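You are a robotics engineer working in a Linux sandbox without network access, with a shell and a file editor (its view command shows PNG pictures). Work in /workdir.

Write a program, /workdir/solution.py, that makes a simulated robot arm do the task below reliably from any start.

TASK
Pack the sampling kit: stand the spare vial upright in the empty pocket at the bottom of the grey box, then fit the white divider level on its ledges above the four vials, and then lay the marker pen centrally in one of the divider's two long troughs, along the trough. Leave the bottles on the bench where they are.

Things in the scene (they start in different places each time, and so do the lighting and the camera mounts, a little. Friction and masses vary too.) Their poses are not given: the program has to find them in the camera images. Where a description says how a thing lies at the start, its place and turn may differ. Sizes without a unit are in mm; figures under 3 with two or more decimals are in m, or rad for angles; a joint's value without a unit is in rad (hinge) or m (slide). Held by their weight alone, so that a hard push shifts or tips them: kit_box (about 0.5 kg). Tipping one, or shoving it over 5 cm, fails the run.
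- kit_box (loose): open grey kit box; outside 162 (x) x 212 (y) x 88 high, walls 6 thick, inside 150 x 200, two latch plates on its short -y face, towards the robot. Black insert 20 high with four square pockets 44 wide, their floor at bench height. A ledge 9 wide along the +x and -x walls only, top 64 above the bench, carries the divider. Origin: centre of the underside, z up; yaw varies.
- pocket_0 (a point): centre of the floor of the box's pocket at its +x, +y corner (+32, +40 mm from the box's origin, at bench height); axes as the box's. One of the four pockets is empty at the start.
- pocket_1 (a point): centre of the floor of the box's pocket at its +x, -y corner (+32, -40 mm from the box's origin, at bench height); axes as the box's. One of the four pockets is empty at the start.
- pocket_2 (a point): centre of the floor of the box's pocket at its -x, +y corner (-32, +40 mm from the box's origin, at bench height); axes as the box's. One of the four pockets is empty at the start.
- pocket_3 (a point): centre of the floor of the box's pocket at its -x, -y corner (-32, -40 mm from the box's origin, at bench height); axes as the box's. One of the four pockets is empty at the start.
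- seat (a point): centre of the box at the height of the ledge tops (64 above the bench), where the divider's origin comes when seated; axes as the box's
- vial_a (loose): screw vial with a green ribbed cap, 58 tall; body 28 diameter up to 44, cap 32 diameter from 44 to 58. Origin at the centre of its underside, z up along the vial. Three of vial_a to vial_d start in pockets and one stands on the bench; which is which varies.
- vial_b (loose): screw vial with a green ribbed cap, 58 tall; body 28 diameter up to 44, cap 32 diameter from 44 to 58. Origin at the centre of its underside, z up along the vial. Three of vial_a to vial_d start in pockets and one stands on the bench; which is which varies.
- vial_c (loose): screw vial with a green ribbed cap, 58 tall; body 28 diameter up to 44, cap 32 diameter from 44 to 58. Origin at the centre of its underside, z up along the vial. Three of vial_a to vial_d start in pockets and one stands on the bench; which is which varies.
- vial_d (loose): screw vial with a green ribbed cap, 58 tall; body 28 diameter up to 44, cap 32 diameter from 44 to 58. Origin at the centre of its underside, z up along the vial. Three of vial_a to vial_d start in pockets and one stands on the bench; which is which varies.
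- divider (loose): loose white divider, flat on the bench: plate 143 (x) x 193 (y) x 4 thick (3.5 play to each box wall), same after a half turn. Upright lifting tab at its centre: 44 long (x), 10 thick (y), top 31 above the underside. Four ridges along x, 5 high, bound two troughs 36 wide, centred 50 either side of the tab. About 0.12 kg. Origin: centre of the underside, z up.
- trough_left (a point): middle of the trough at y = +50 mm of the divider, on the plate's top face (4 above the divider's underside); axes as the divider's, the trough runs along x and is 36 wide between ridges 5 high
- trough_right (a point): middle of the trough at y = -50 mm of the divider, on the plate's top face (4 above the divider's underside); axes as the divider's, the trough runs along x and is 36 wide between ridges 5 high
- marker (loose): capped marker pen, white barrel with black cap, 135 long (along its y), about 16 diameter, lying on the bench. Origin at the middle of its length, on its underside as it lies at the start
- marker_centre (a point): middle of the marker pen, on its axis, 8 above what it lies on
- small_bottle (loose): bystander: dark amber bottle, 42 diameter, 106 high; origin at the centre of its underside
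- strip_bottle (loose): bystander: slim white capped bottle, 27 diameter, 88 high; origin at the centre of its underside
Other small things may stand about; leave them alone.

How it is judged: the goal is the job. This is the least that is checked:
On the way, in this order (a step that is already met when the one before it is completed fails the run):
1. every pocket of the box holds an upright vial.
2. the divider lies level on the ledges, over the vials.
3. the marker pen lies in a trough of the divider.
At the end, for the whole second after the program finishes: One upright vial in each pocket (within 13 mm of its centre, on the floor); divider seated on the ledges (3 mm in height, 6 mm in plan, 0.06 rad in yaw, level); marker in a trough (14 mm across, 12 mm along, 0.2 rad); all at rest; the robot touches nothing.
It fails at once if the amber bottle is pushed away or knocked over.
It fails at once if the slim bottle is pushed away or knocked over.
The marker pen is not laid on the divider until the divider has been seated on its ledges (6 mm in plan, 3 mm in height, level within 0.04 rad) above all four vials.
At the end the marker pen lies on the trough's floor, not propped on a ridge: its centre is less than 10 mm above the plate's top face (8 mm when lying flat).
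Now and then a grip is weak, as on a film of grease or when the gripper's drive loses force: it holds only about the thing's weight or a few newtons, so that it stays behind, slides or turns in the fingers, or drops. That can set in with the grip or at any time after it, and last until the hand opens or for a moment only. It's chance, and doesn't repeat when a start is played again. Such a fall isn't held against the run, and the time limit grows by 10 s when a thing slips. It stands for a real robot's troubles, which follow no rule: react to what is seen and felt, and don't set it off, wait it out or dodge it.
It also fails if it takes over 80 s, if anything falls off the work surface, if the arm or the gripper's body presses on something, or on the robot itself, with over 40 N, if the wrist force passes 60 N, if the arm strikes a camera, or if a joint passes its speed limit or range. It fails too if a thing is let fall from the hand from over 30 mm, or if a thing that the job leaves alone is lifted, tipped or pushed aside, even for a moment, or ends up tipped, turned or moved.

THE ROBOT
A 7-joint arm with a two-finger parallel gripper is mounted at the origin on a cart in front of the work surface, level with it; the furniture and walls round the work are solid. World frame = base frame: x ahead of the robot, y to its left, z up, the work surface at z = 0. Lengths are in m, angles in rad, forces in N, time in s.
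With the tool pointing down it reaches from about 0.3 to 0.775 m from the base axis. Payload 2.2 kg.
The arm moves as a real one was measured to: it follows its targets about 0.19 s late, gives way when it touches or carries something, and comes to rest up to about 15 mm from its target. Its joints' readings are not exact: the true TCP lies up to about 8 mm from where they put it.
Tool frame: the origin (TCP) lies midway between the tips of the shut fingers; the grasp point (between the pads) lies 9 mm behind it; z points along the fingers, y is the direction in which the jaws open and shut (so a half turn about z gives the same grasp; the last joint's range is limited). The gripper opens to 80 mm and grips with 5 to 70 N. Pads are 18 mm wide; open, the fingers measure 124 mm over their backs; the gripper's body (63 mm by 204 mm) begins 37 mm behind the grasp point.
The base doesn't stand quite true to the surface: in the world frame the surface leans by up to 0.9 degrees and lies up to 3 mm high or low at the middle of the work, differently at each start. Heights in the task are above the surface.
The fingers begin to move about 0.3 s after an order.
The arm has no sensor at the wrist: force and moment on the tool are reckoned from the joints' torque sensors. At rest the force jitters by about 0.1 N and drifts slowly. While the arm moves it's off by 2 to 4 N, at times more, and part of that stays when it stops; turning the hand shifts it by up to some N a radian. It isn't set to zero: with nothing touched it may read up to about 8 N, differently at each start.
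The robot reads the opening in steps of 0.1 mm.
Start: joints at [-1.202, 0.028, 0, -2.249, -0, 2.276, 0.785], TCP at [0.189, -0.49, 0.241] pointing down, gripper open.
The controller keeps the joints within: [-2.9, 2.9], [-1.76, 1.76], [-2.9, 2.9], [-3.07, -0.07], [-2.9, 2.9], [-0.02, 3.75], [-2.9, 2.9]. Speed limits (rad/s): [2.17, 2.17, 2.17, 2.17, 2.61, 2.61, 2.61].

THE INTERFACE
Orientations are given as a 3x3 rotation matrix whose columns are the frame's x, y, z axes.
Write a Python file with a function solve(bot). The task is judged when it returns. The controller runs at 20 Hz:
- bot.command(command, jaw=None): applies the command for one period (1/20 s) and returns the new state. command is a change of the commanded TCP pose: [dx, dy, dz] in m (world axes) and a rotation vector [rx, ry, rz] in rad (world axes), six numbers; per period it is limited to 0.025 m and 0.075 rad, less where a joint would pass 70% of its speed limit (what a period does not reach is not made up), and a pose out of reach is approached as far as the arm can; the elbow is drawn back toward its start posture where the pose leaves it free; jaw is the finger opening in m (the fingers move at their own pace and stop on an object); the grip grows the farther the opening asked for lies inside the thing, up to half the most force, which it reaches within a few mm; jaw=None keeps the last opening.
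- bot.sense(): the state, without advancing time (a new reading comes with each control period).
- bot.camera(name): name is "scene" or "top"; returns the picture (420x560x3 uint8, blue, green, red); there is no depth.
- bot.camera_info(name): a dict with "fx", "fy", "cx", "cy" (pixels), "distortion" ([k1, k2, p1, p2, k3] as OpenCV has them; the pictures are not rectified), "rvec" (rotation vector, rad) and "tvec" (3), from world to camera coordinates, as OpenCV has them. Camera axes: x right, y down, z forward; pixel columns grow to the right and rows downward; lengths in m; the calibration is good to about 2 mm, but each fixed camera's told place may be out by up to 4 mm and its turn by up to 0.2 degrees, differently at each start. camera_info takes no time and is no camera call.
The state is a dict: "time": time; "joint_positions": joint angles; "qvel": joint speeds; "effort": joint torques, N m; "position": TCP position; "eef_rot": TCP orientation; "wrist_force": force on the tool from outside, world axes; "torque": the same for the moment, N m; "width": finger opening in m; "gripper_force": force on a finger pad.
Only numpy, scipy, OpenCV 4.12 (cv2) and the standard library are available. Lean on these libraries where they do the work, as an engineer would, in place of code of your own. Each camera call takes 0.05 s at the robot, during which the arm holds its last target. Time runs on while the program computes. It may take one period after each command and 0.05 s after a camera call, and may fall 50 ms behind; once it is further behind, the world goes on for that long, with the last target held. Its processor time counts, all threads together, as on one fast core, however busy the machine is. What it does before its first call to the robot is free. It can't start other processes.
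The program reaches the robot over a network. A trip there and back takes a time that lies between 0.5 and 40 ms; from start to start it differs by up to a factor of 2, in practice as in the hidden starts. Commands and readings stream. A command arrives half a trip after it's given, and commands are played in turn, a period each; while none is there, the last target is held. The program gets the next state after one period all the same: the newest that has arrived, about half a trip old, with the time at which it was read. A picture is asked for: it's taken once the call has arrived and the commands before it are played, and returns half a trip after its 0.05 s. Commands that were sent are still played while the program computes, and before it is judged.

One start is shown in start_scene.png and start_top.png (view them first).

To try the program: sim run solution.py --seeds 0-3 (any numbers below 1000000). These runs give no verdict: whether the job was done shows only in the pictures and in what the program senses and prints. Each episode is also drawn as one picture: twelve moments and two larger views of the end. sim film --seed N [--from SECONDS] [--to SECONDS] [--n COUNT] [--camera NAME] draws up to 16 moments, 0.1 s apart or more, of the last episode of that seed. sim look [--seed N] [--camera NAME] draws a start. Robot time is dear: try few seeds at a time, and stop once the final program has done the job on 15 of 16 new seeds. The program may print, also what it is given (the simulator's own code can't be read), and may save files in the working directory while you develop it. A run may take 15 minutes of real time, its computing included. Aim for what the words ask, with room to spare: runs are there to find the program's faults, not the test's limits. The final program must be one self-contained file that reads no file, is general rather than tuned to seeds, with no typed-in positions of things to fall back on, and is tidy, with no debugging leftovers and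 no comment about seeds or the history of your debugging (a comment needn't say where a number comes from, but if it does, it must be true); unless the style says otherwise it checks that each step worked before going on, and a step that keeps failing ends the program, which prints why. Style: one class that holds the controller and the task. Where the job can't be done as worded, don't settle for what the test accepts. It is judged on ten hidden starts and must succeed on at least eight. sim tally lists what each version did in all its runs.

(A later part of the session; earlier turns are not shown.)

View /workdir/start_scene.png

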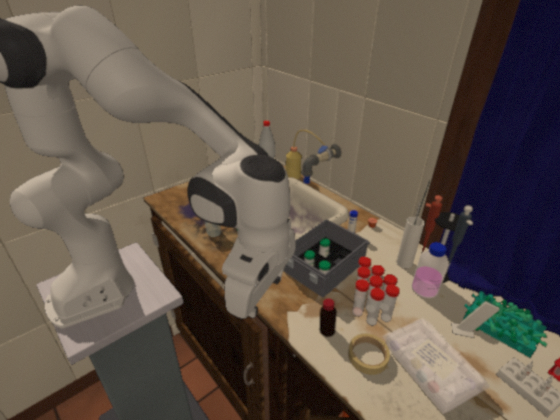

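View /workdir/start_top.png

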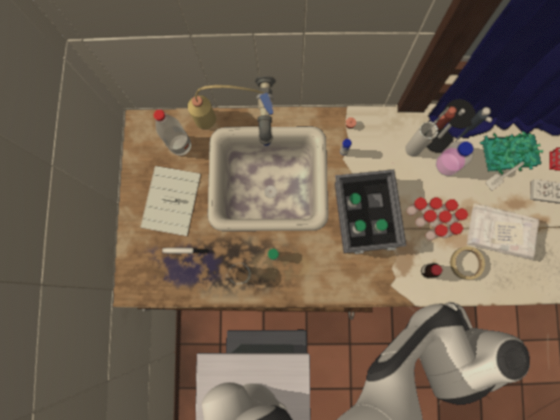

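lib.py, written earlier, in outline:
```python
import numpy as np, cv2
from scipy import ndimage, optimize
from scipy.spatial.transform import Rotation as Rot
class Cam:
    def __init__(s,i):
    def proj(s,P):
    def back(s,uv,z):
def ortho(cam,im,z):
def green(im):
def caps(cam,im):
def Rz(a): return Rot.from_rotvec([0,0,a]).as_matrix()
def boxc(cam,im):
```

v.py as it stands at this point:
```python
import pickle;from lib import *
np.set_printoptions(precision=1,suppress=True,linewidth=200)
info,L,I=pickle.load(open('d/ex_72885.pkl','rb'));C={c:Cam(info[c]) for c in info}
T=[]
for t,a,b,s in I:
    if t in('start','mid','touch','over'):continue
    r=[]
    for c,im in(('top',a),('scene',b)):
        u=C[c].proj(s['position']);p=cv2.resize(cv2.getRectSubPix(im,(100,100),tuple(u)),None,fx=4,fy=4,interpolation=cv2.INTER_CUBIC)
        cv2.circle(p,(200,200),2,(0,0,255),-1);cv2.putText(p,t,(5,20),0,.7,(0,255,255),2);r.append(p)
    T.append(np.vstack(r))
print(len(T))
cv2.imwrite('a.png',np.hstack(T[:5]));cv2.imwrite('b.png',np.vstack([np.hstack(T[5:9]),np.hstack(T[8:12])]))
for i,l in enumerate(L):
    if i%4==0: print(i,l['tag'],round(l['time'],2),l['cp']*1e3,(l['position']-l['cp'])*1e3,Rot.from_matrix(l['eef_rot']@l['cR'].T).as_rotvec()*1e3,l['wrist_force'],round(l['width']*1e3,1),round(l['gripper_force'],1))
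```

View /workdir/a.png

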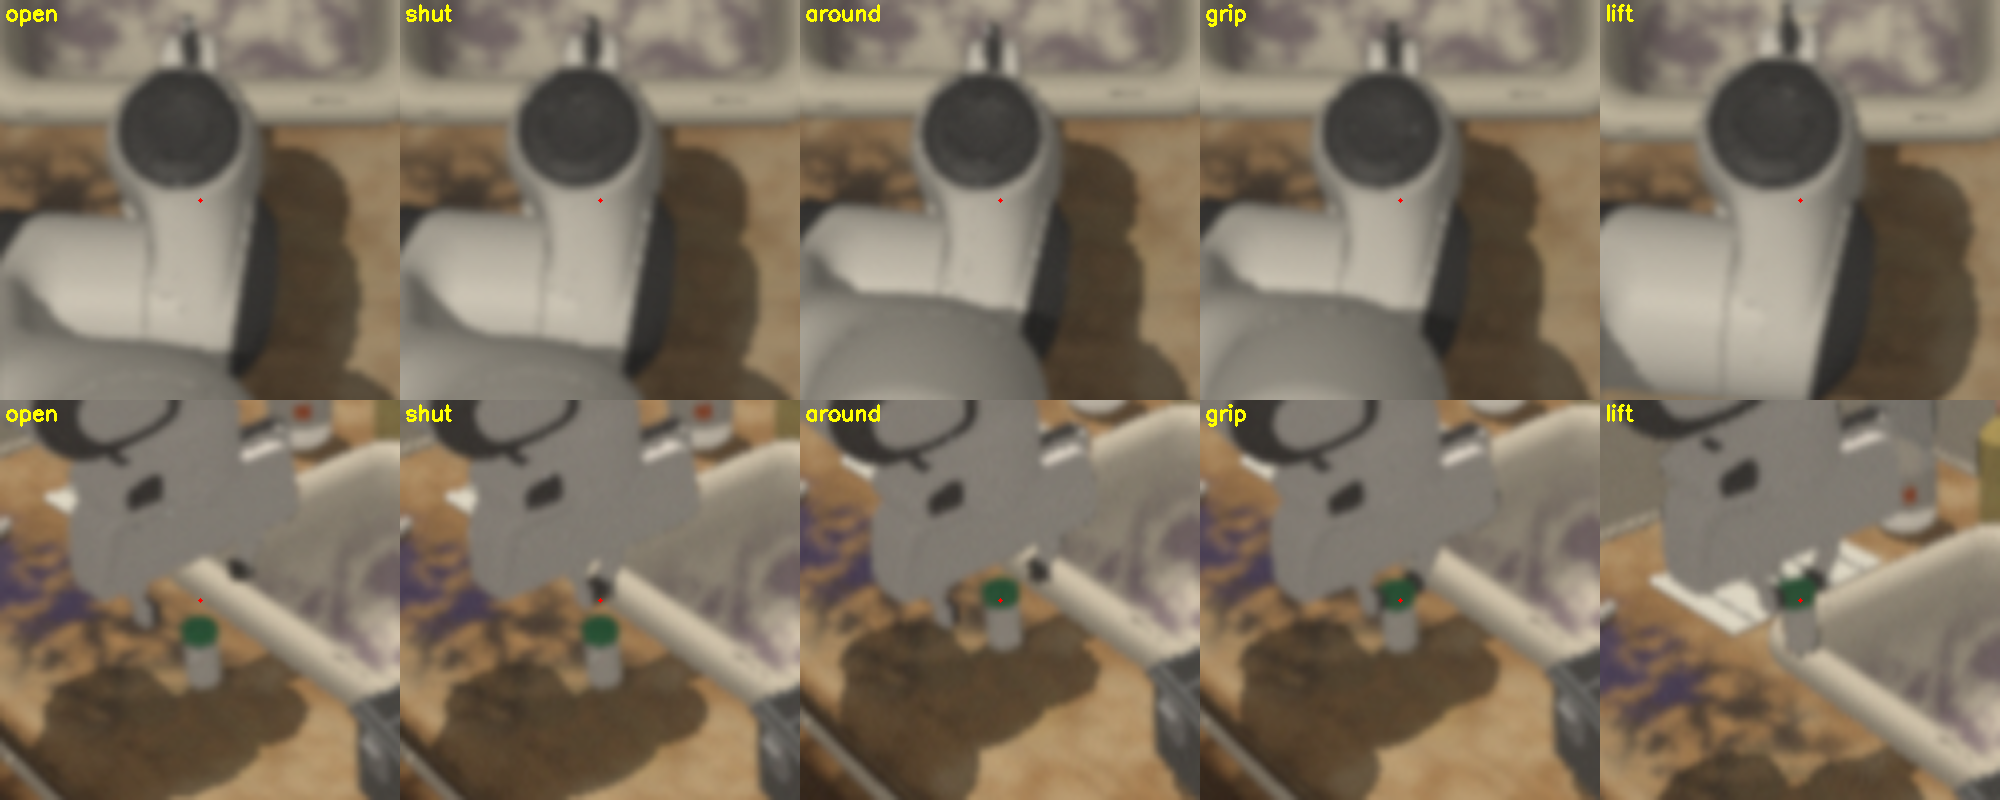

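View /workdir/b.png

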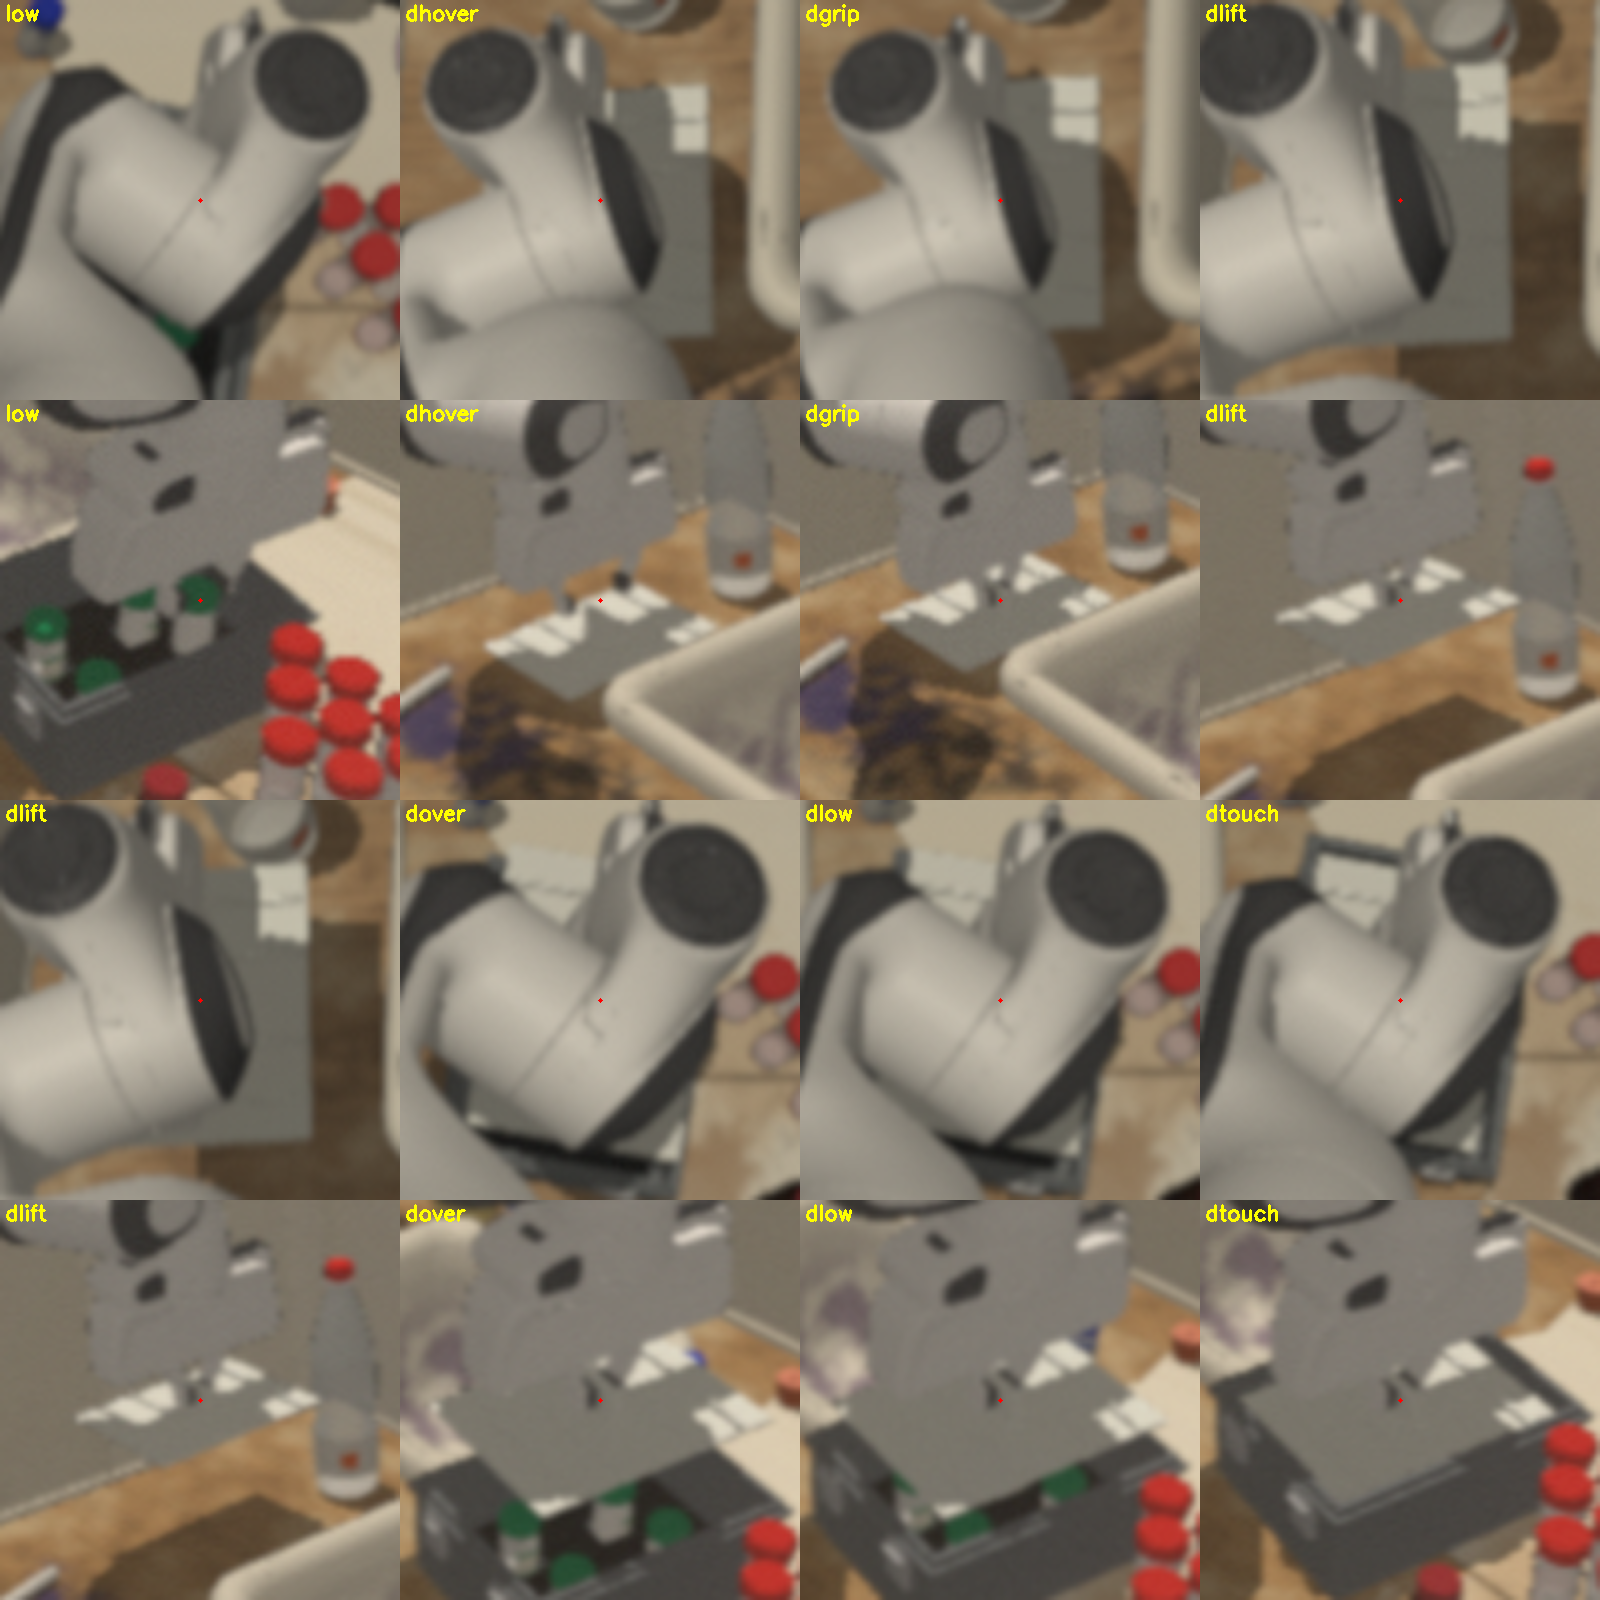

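```bash
cd /workdir; cat >> lib.py <<'E'
DH=[(0,.333,0),(0,0,-1),(0,.316,1),(.0825,0,1),(-.0825,.384,-1),(0,0,1),(.088,0,1)]
def chain(q):
    T=np.eye(4);F=[]
    for (a,d,sa),t in zip(DH,q):
        ca=1-abs(sa);c,s=np.cos(t),np.sin(t)
        T=T@np.array([[c,-s,0,a],[s*ca,c*ca,-sa,-sa*d],[s*sa,c*sa,ca,ca*d],[0,0,0,1]]);F.append(T)
    return np.array(F)
E
cat > v.py <<'E'
import pickle;from lib import *
np.set_printoptions(precision=4,suppress=True,linewidth=200)
for k in (72885,89150):
    info,L,I=pickle.load(open(f'd/ex_{k}.pkl','rb'));C={c:Cam(info[c]) for c in info}
    for l in L[::400]:
        T=chain(l['joint_positions'])[-1];print(T[:3,:3].T@(l['position']-T[:3,3]),Rot.from_matrix(T[:3,:3].T@l['eef_rot']).as_rotvec(),l['joint_positions'])
    A=[];B=[];Q=np.array([l['joint_positions'] for l in L]);V=np.array([l['qvel'] for l in L]);Acc=np.gradient(V,axis=0)*20
    h=np.zeros(7)
    for i,l in enumerate(L):
        F=chain(Q[i]);z=F[:,:3,2];J=np.vstack([np.cross(z,l['position']-F[:,:3,3]).T,z.T*.3])
        e=np.r_[l['cp']-l['position'],.3*Rot.from_matrix(l['cR']@l['eef_rot'].T).as_rotvec()]
        if i: h=np.clip(h+(Q[i]-Q[i-1])/.0005,-1,1)
        if np.abs(V[i]).max()>.02: A.append(np.hstack([J*V[i],J*h,J*Acc[i],J]));B.append(e)
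    A=np.vstack(A);B=np.hstack(B);x=np.linalg.solve(A.T@A+1e-3*np.eye(28),A.T@B);print(x.reshape(4,7),(A@x-B).std(),B.std())
    print([(t,s['position'].round(4),s['width']) for t,a,b,s in I if t in('touch','grip','dgrip','dtouch')])
    for l in L[972::3]:print(l['position'],l['wrist_force'],l['torque'])
D={t:(a,b) for t,a,b,s in I}
cv2.imwrite('a.png',np.vstack([np.hstack(D[a]+D[b]) for a,b in(('open','low'),('mid','dhover'),('dlow','dtouch'))]))
E
python3 v.py
```

View /workdir/a.png

```text
[-0.     -0.      0.2192] [ 0.     -0.     -0.7854] [-1.2021  0.0267  0.0001 -2.2527  0.      2.2764  0.7854]
[-0.      0.      0.2192] [-0.     -0.     -0.7854] [-0.0993  0.2776 -0.0078 -2.5699 -0.0276  2.8285  2.2802]
[-0.      0.      0.2192] [-0.     -0.     -0.7854] [ 0.3513  0.741   0.0334 -1.7943 -0.0538  2.5176  2.7369]
[[ 0.1771  0.2357  0.166   0.2379  0.2025  0.2865  0.1951]
 [ 0.0026  0.0031  0.0004  0.0027  0.0042  0.0083  0.0071]
 [ 0.0188  0.0211  0.0113  0.0165  0.006   0.0192  0.0132]
 [-0.0001  0.0009  0.0001  0.0038  0.0095  0.0052 -0.0091]] 0.0034499148277366857 0.013590155428708213
[('touch', array([ 0.4419, -0.046 ,  0.063 ]), 0.000505), ('grip', array([ 0.4397, -0.0473,  0.0496]), 0.029391), ('dgrip', array([0.597 , 0.24  , 0.0201]), 0.009898), ('dtouch', array([ 0.5356, -0.3356,  0.0795]), 0.009797)]
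[ 0.5351 -0.3346  0.1049] [ 4.5411  2.9473 -7.3576] [ 0.5705 -0.5767  0.1653]
[ 0.535  -0.3346  0.102 ] [ 4.635   2.5662 -7.7893] [ 0.5046 -0.5909  0.1747]
[ 0.5351 -0.3347  0.1003] [ 3.0877  2.3989 -4.0049] [ 0.6774 -0.4712  0.1802]
[ 0.5351 -0.3347  0.1002] [ 3.1723  2.6331 -3.6988] [ 0.7188 -0.4658  0.1838]
[ 0.5351 -0.3349  0.0997] [ 2.5233  2.281  -1.7983] [ 0.7962 -0.353   0.1695]
[ 0.5352 -0.3352  0.0992] [ 1.3111  2.1613 -1.4437] [ 0.81   -0.1797  0.1305]
[ 0.5349 -0.336   0.0952] [ 5.4407  1.9161 -7.1495] [ 0.3866 -0.7487  0.1823]
[ 0.5344 -0.3356  0.0858] [ 4.5178  3.0151 -6.44  ] [ 0.5223 -0.6561  0.1663]
[ 0.535  -0.3358  0.0809] [ 4.2329  2.8301 -2.6138] [ 0.2454 -0.7281  0.1307]
[ 0.5355 -0.3359  0.0811] [ 3.1448  2.1643 -4.1291] [ 0.2381 -0.4048  0.0612]
[ 0.5355 -0.3358  0.0808] [ 2.4461  2.2708 -3.4752] [ 0.2173 -0.2764  0.0244]
[ 0.5355 -0.3357  0.0803] [ 1.4432  2.8896 -2.5583] [ 0.2393 -0.0304  0.0091]
[-0.     -0.      0.2192] [ 0.     -0.     -0.7854] [-1.2021  0.0267  0.0001 -2.2527 -0.      2.2764  0.7854]
[-0.      0.      0.2192] [-0.     -0.     -0.7854] [-0.1942  0.2566 -0.0081 -2.6169 -0.0277  2.8547  2.1851]
[-0.      0.      0.2192] [-0.     -0.     -0.7854] [ 0.496   0.7483  0.0216 -1.7888 -0.0401  2.5155  2.8622]
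[[ 0.173   0.2347  0.1634  0.2376  0.2082  0.2842  0.198 ]
 [ 0.0031  0.0037  0.0005  0.003   0.0027  0.0086  0.0058]
 [ 0.0181  0.0215  0.0129  0.0169  0.0071  0.0197  0.0125]
 [ 0.0014  0.0009 -0.0012  0.0034  0.0123  0.0049 -0.0118]] 0.0035104132923495257 0.013691391329045998
[('touch', array([ 0.4233, -0.0851,  0.061 ]), 0.000505), ('grip', array([ 0.4196, -0.086 ,  0.0477]), 0.028785), ('dgrip', array([0.561 , 0.3178, 0.0183]), 0.009797), ('dtouch', array([ 0.5592, -0.3186,  0.0825]), 0.009797)]
[ 0.5572 -0.3175  0.1077] [-0.5106 -4.0006 -1.2648] [-0.1558 -0.0322  0.0154]
[ 0.5572 -0.3175  0.1048] [ 0.2205 -4.8367  0.1737] [-0.3026 -0.0339  0.0893]
[ 0.5572 -0.3175  0.1018] [-0.4145 -5.0977 -0.8861] [-0.2203 -0.0364  0.0484]
[ 0.5572 -0.3175  0.0989] [ 0.46   -3.5007 -2.2885] [-0.0621 -0.0759  0.0933]
[ 0.5572 -0.3175  0.0959] [ 0.1463 -2.7808 -1.443 ] [-0.1093 -0.0586  0.0561]
[ 0.5571 -0.3175  0.093 ] [-0.6249 -3.7404 -3.124 ] [ 0.0022 -0.0603 -0.0003]
[ 0.5571 -0.3175  0.09  ] [-0.837  -4.0812 -3.0513] [-0.0232 -0.0565 -0.01  ]
[ 0.5571 -0.3176  0.0871] [ 0.0396 -2.7173 -3.8743] [ 0.0959 -0.0898  0.0427]
[ 0.5574 -0.3177  0.085 ] [-0.6549 -3.2578 -0.95  ] [-0.0757  0.218  -0.0366]
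[ 0.5576 -0.3178  0.0848] [-0.4691 -2.7931  0.2372] [-0.1187  0.2232 -0.0401]
[ 0.5578 -0.3179  0.0842] [-0.8306 -2.4347  1.9697] [-0.1757  0.3569 -0.0499]
[ 0.5582 -0.3181  0.0836] [-1.1129 -3.304   3.1543] [-0.2108  0.3575 -0.0347]
[ 0.5587 -0.3184  0.083 ] [-1.7121 -2.9758  4.0157] [-0.2172  0.3625 -0.0581]
```

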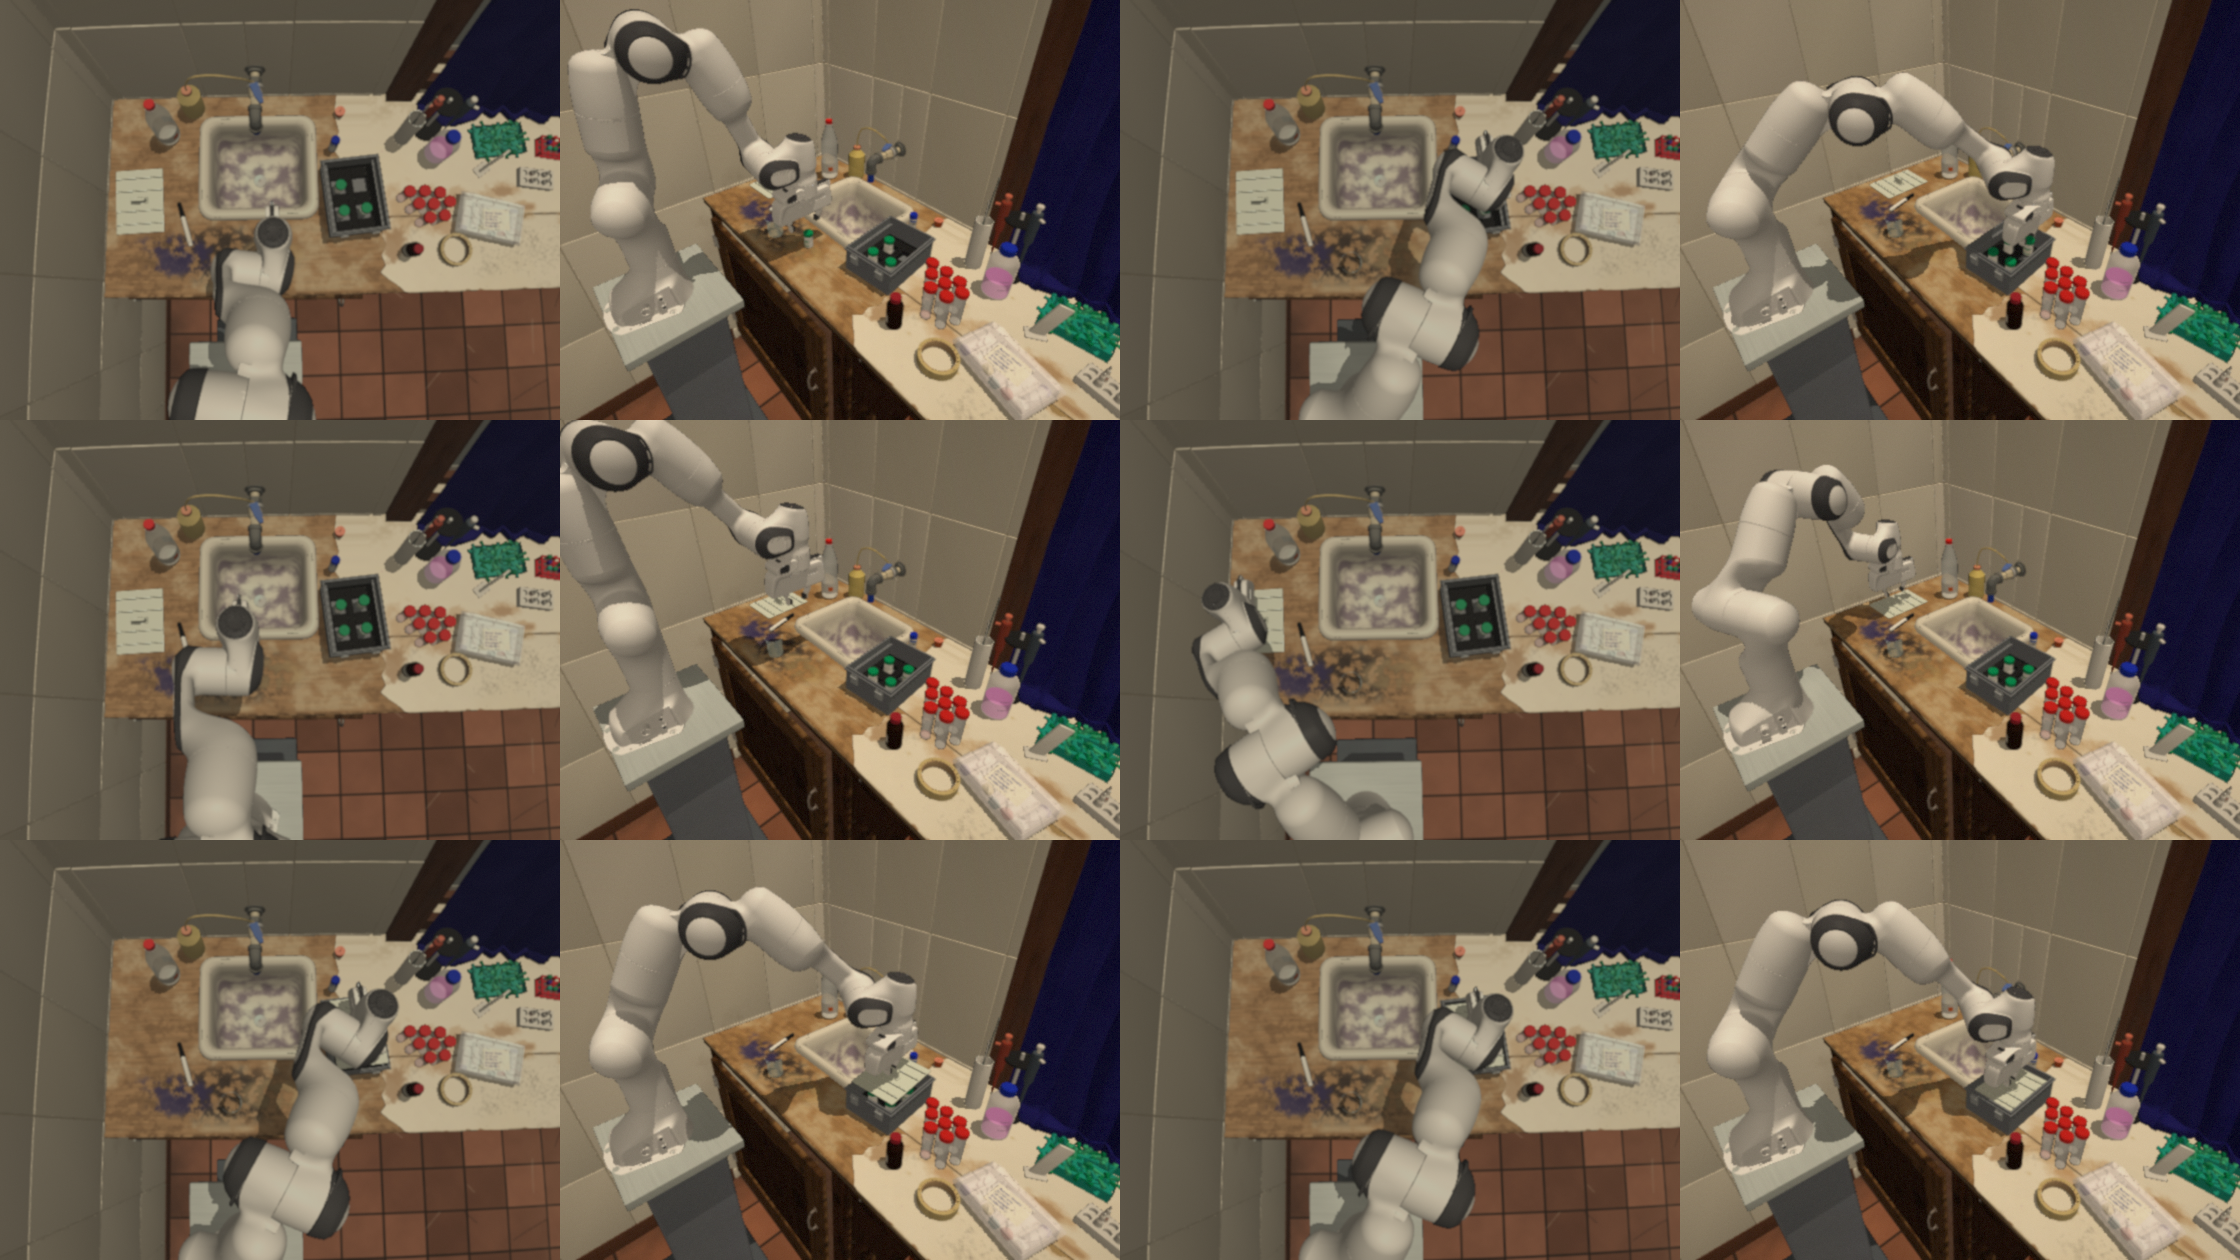

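```bash
cd /workdir; cat > v.py <<'E'
import pickle;from lib import *
np.set_printoptions(precision=4,suppress=True,linewidth=200)
T=[]
for k in (72885,89150):
    info,L,I=pickle.load(open(f'd/ex_{k}.pkl','rb'));C={c:Cam(info[c]) for c in info}
    A=[];B=[];Q=np.array([l['joint_positions'] for l in L]);V=np.array([l['qvel'] for l in L]);Acc=np.gradient(V,axis=0)*20
    E=[]
    for i,l in enumerate(L):
        F=chain(Q[i]);z=F[:,:3,2];J=np.vstack([np.cross(z,l['position']-F[:,:3,3]).T,z.T])
        e=np.r_[l['cp']-l['position'],Rot.from_matrix(l['cR']@l['eef_rot'].T).as_rotvec()]
        E.append(np.linalg.pinv(J)@e)
    E=np.array(E);slow=ndimage.maximum_filter1d(np.abs(V).max(1),7)<.12
    for j in range(7):
        r=E[:,j]-.21*V[:,j];print(j+1,[(round(np.median(r[m]),4),round(r[m].std(),4),m.sum()) for m in(slow&(V[:,j]>.005),slow&(V[:,j]<-.005)) if m.any()])
    r=[];r2=[]
    for t,a,b,s in I:
        if t not in('start','open','low','dhover','dlow'):continue
        F=chain(s['joint_positions'])[-1]
        for c,im,rr in(('top',a,r),('scene',b,r2)):
            an=np.arange(16)*np.pi/8;P=np.c_[.034*np.cos(an),.034*np.sin(an),an*0-.078]@F[:3,:3].T+F[:3,3];u=C[c].proj(P);m=u.mean(0)
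            p=cv2.resize(cv2.getRectSubPix(im,(56,56),tuple(m)),None,fx=7,fy=7,interpolation=cv2.INTER_CUBIC)
            for x in u: cv2.circle(p,tuple(((x-m)*7+196).astype(int)),1,(0,0,255),-1)
            rr.append(p)
    T+=[np.hstack(r),np.hstack(r2)]
cv2.imwrite('a.png',np.vstack(T))
E
python3 v.py
```

View /workdir/a.png

```text
1 [(np.float64(-0.012), np.float64(0.0042), np.int64(255)), (np.float64(-0.0014), np.float64(0.0058), np.int64(171))]
2 [(np.float64(0.0186), np.float64(0.0096), np.int64(189)), (np.float64(-0.012), np.float64(0.0094), np.int64(9))]
3 [(np.float64(-0.0008), np.float64(0.0036), np.int64(175)), (np.float64(0.0135), np.float64(0.0033), np.int64(262))]
4 [(np.float64(0.0224), np.float64(0.007), np.int64(219)), (np.float64(-0.0042), np.float64(0.0032), np.int64(34))]
5 [(np.float64(0.0128), np.float64(0.0077), np.int64(142)), (np.float64(0.0071), np.float64(0.0011), np.int64(149))]
6 [(np.float64(0.0233), np.float64(0.0079), np.int64(132)), (np.float64(-0.0217), np.float64(0.0126), np.int64(43))]
7 [(np.float64(-0.0001), np.float64(0.0026), np.int64(78)), (np.float64(-0.0213), np.float64(0.0082), np.int64(92))]
1 [(np.float64(-0.0121), np.float64(0.0035), np.int64(248)), (np.float64(0.0002), np.float64(0.008), np.int64(147))]
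2 [(np.float64(0.0186), np.float64(0.0098), np.int64(221)), (np.float64(-0.0125), np.float64(0.0061), np.int64(9))]
3 [(np.float64(-0.0019), np.float64(0.0059), np.int64(143)), (np.float64(0.0134), np.float64(0.0028), np.int64(234))]
4 [(np.float64(0.0225), np.float64(0.0073), np.int64(215)), (np.float64(-0.0035), np.float64(0.0033), np.int64(38))]
5 [(np.float64(0.0138), np.float64(0.0078), np.int64(118)), (np.float64(0.0062), np.float64(0.0018), np.int64(88))]
6 [(np.float64(0.0234), np.float64(0.0078), np.int64(149)), (np.float64(-0.0224), np.float64(0.0104), np.int64(45))]
7 [(np.float64(0.0005), np.float64(0.0031), np.int64(75)), (np.float64(-0.024), np.float64(0.0083), np.int64(82))]
```

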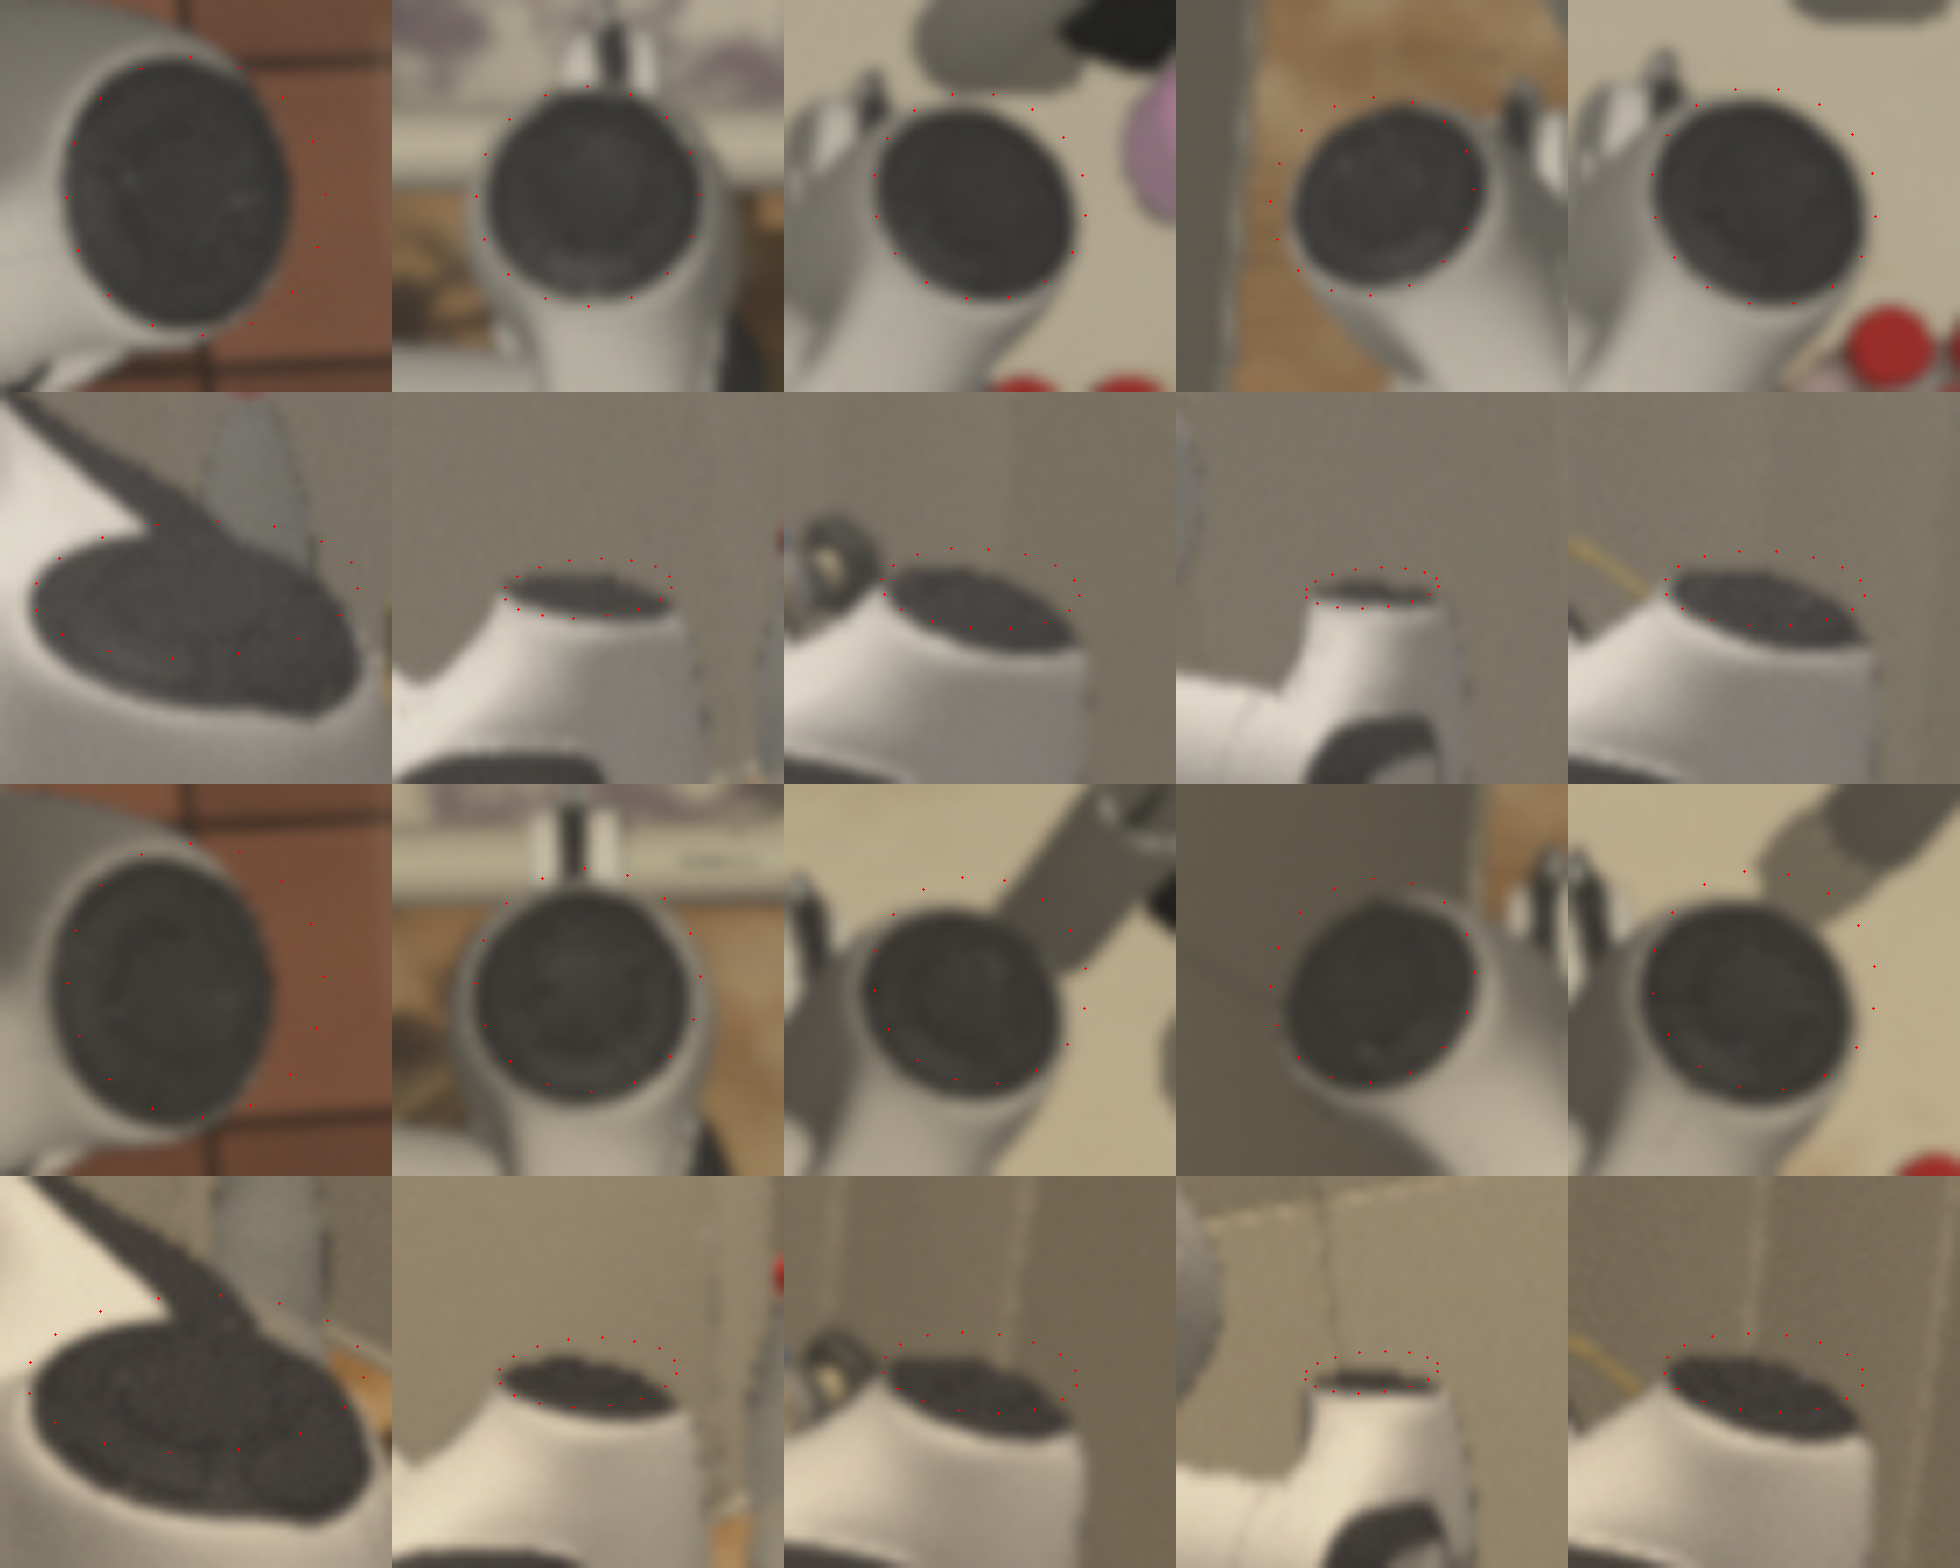

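```bash
cd /workdir; cat > fr.py <<'E'
import pickle;from lib import *
np.set_printoptions(precision=3,suppress=True,linewidth=200)
Js=[];Es=[];Vs=[];As=[]
for k in (72885,89150):
    info,L,I=pickle.load(open(f'd/ex_{k}.pkl','rb'))
    Q=np.array([l['joint_positions'] for l in L]);V=np.array([l['qvel'] for l in L]);Acc=np.gradient(V,axis=0)*20
    f0=np.median([l['wrist_force'][2] for l in L])
    for i,l in enumerate(L):
        if l['wrist_force'][2]>f0+2.5:continue
        F=chain(Q[i]);z=F[:,:3,2];Js.append(np.vstack([np.cross(z,l['position']-F[:,:3,3]).T,z.T]))
        Es.append(np.r_[l['cp']-l['position'],Rot.from_matrix(l['cR']@l['eef_rot'].T).as_rotvec()]);Vs.append(V[i]);As.append(Acc[i])
J,E,V,A=map(np.array,(Js,Es,Vs,As))
m=(np.abs(V)>.003).sum(1)>=6;m&=(np.abs(V[:,[1,3,5]])>.005).all(1);print(m.sum());J,E,V,A=J[m],E[m],V[m],A[m]
W=np.r_[1,1,1,.3,.3,.3]/(1+3*np.abs(V).max(1))[:,None]
Kq0=np.array([40,30,50,25,35,25,10.])
def res(p):
    Kx=np.repeat(np.exp(p[:2]),3);K=np.diag(Kq0*np.exp(p[23:30]))+np.einsum('nij,i,nik->njk',J,Kx,J)
    t=p[2:9]*np.tanh(V/.003)+p[9:16]+p[16:23]*V+p[32:39]*A
    e=np.einsum('nij,nj->ni',J,np.linalg.solve(K,t[...,None])[...,0]+p[30]*V+p[31]*A)
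    return np.r_[((e-E)*W).ravel()*1e3,p[23:30]*10,p[9:16]*10,p[16:23]*.3,p[32:39]*.3]
r=optimize.least_squares(res,np.r_[np.log([500,15]),np.ones(7)*.4,np.zeros(21),.15,0,np.zeros(7)],loss='soft_l1',f_scale=.5);p=r.x
print(np.exp(p[:2]),p[2:30].reshape(4,7),p[30:],r.fun.std(),sep='\n')
E
python3 fr.py
```

```text
393
[121.094   4.391]
[[ 0.578  0.946  0.451  0.454  0.316  0.507  0.19 ]
 [ 0.058 -0.518  0.05   0.15   0.278  0.295 -0.106]
 [ 3.941  3.424  1.343  1.544  2.008  1.623  0.764]
 [-0.001  0.122 -0.043 -1.333 -0.38   0.034 -0.037]]
[ 0.123  0.012  0.698  0.634  0.065  0.144 -0.201 -0.013  0.007]
1.0745382246405628
```

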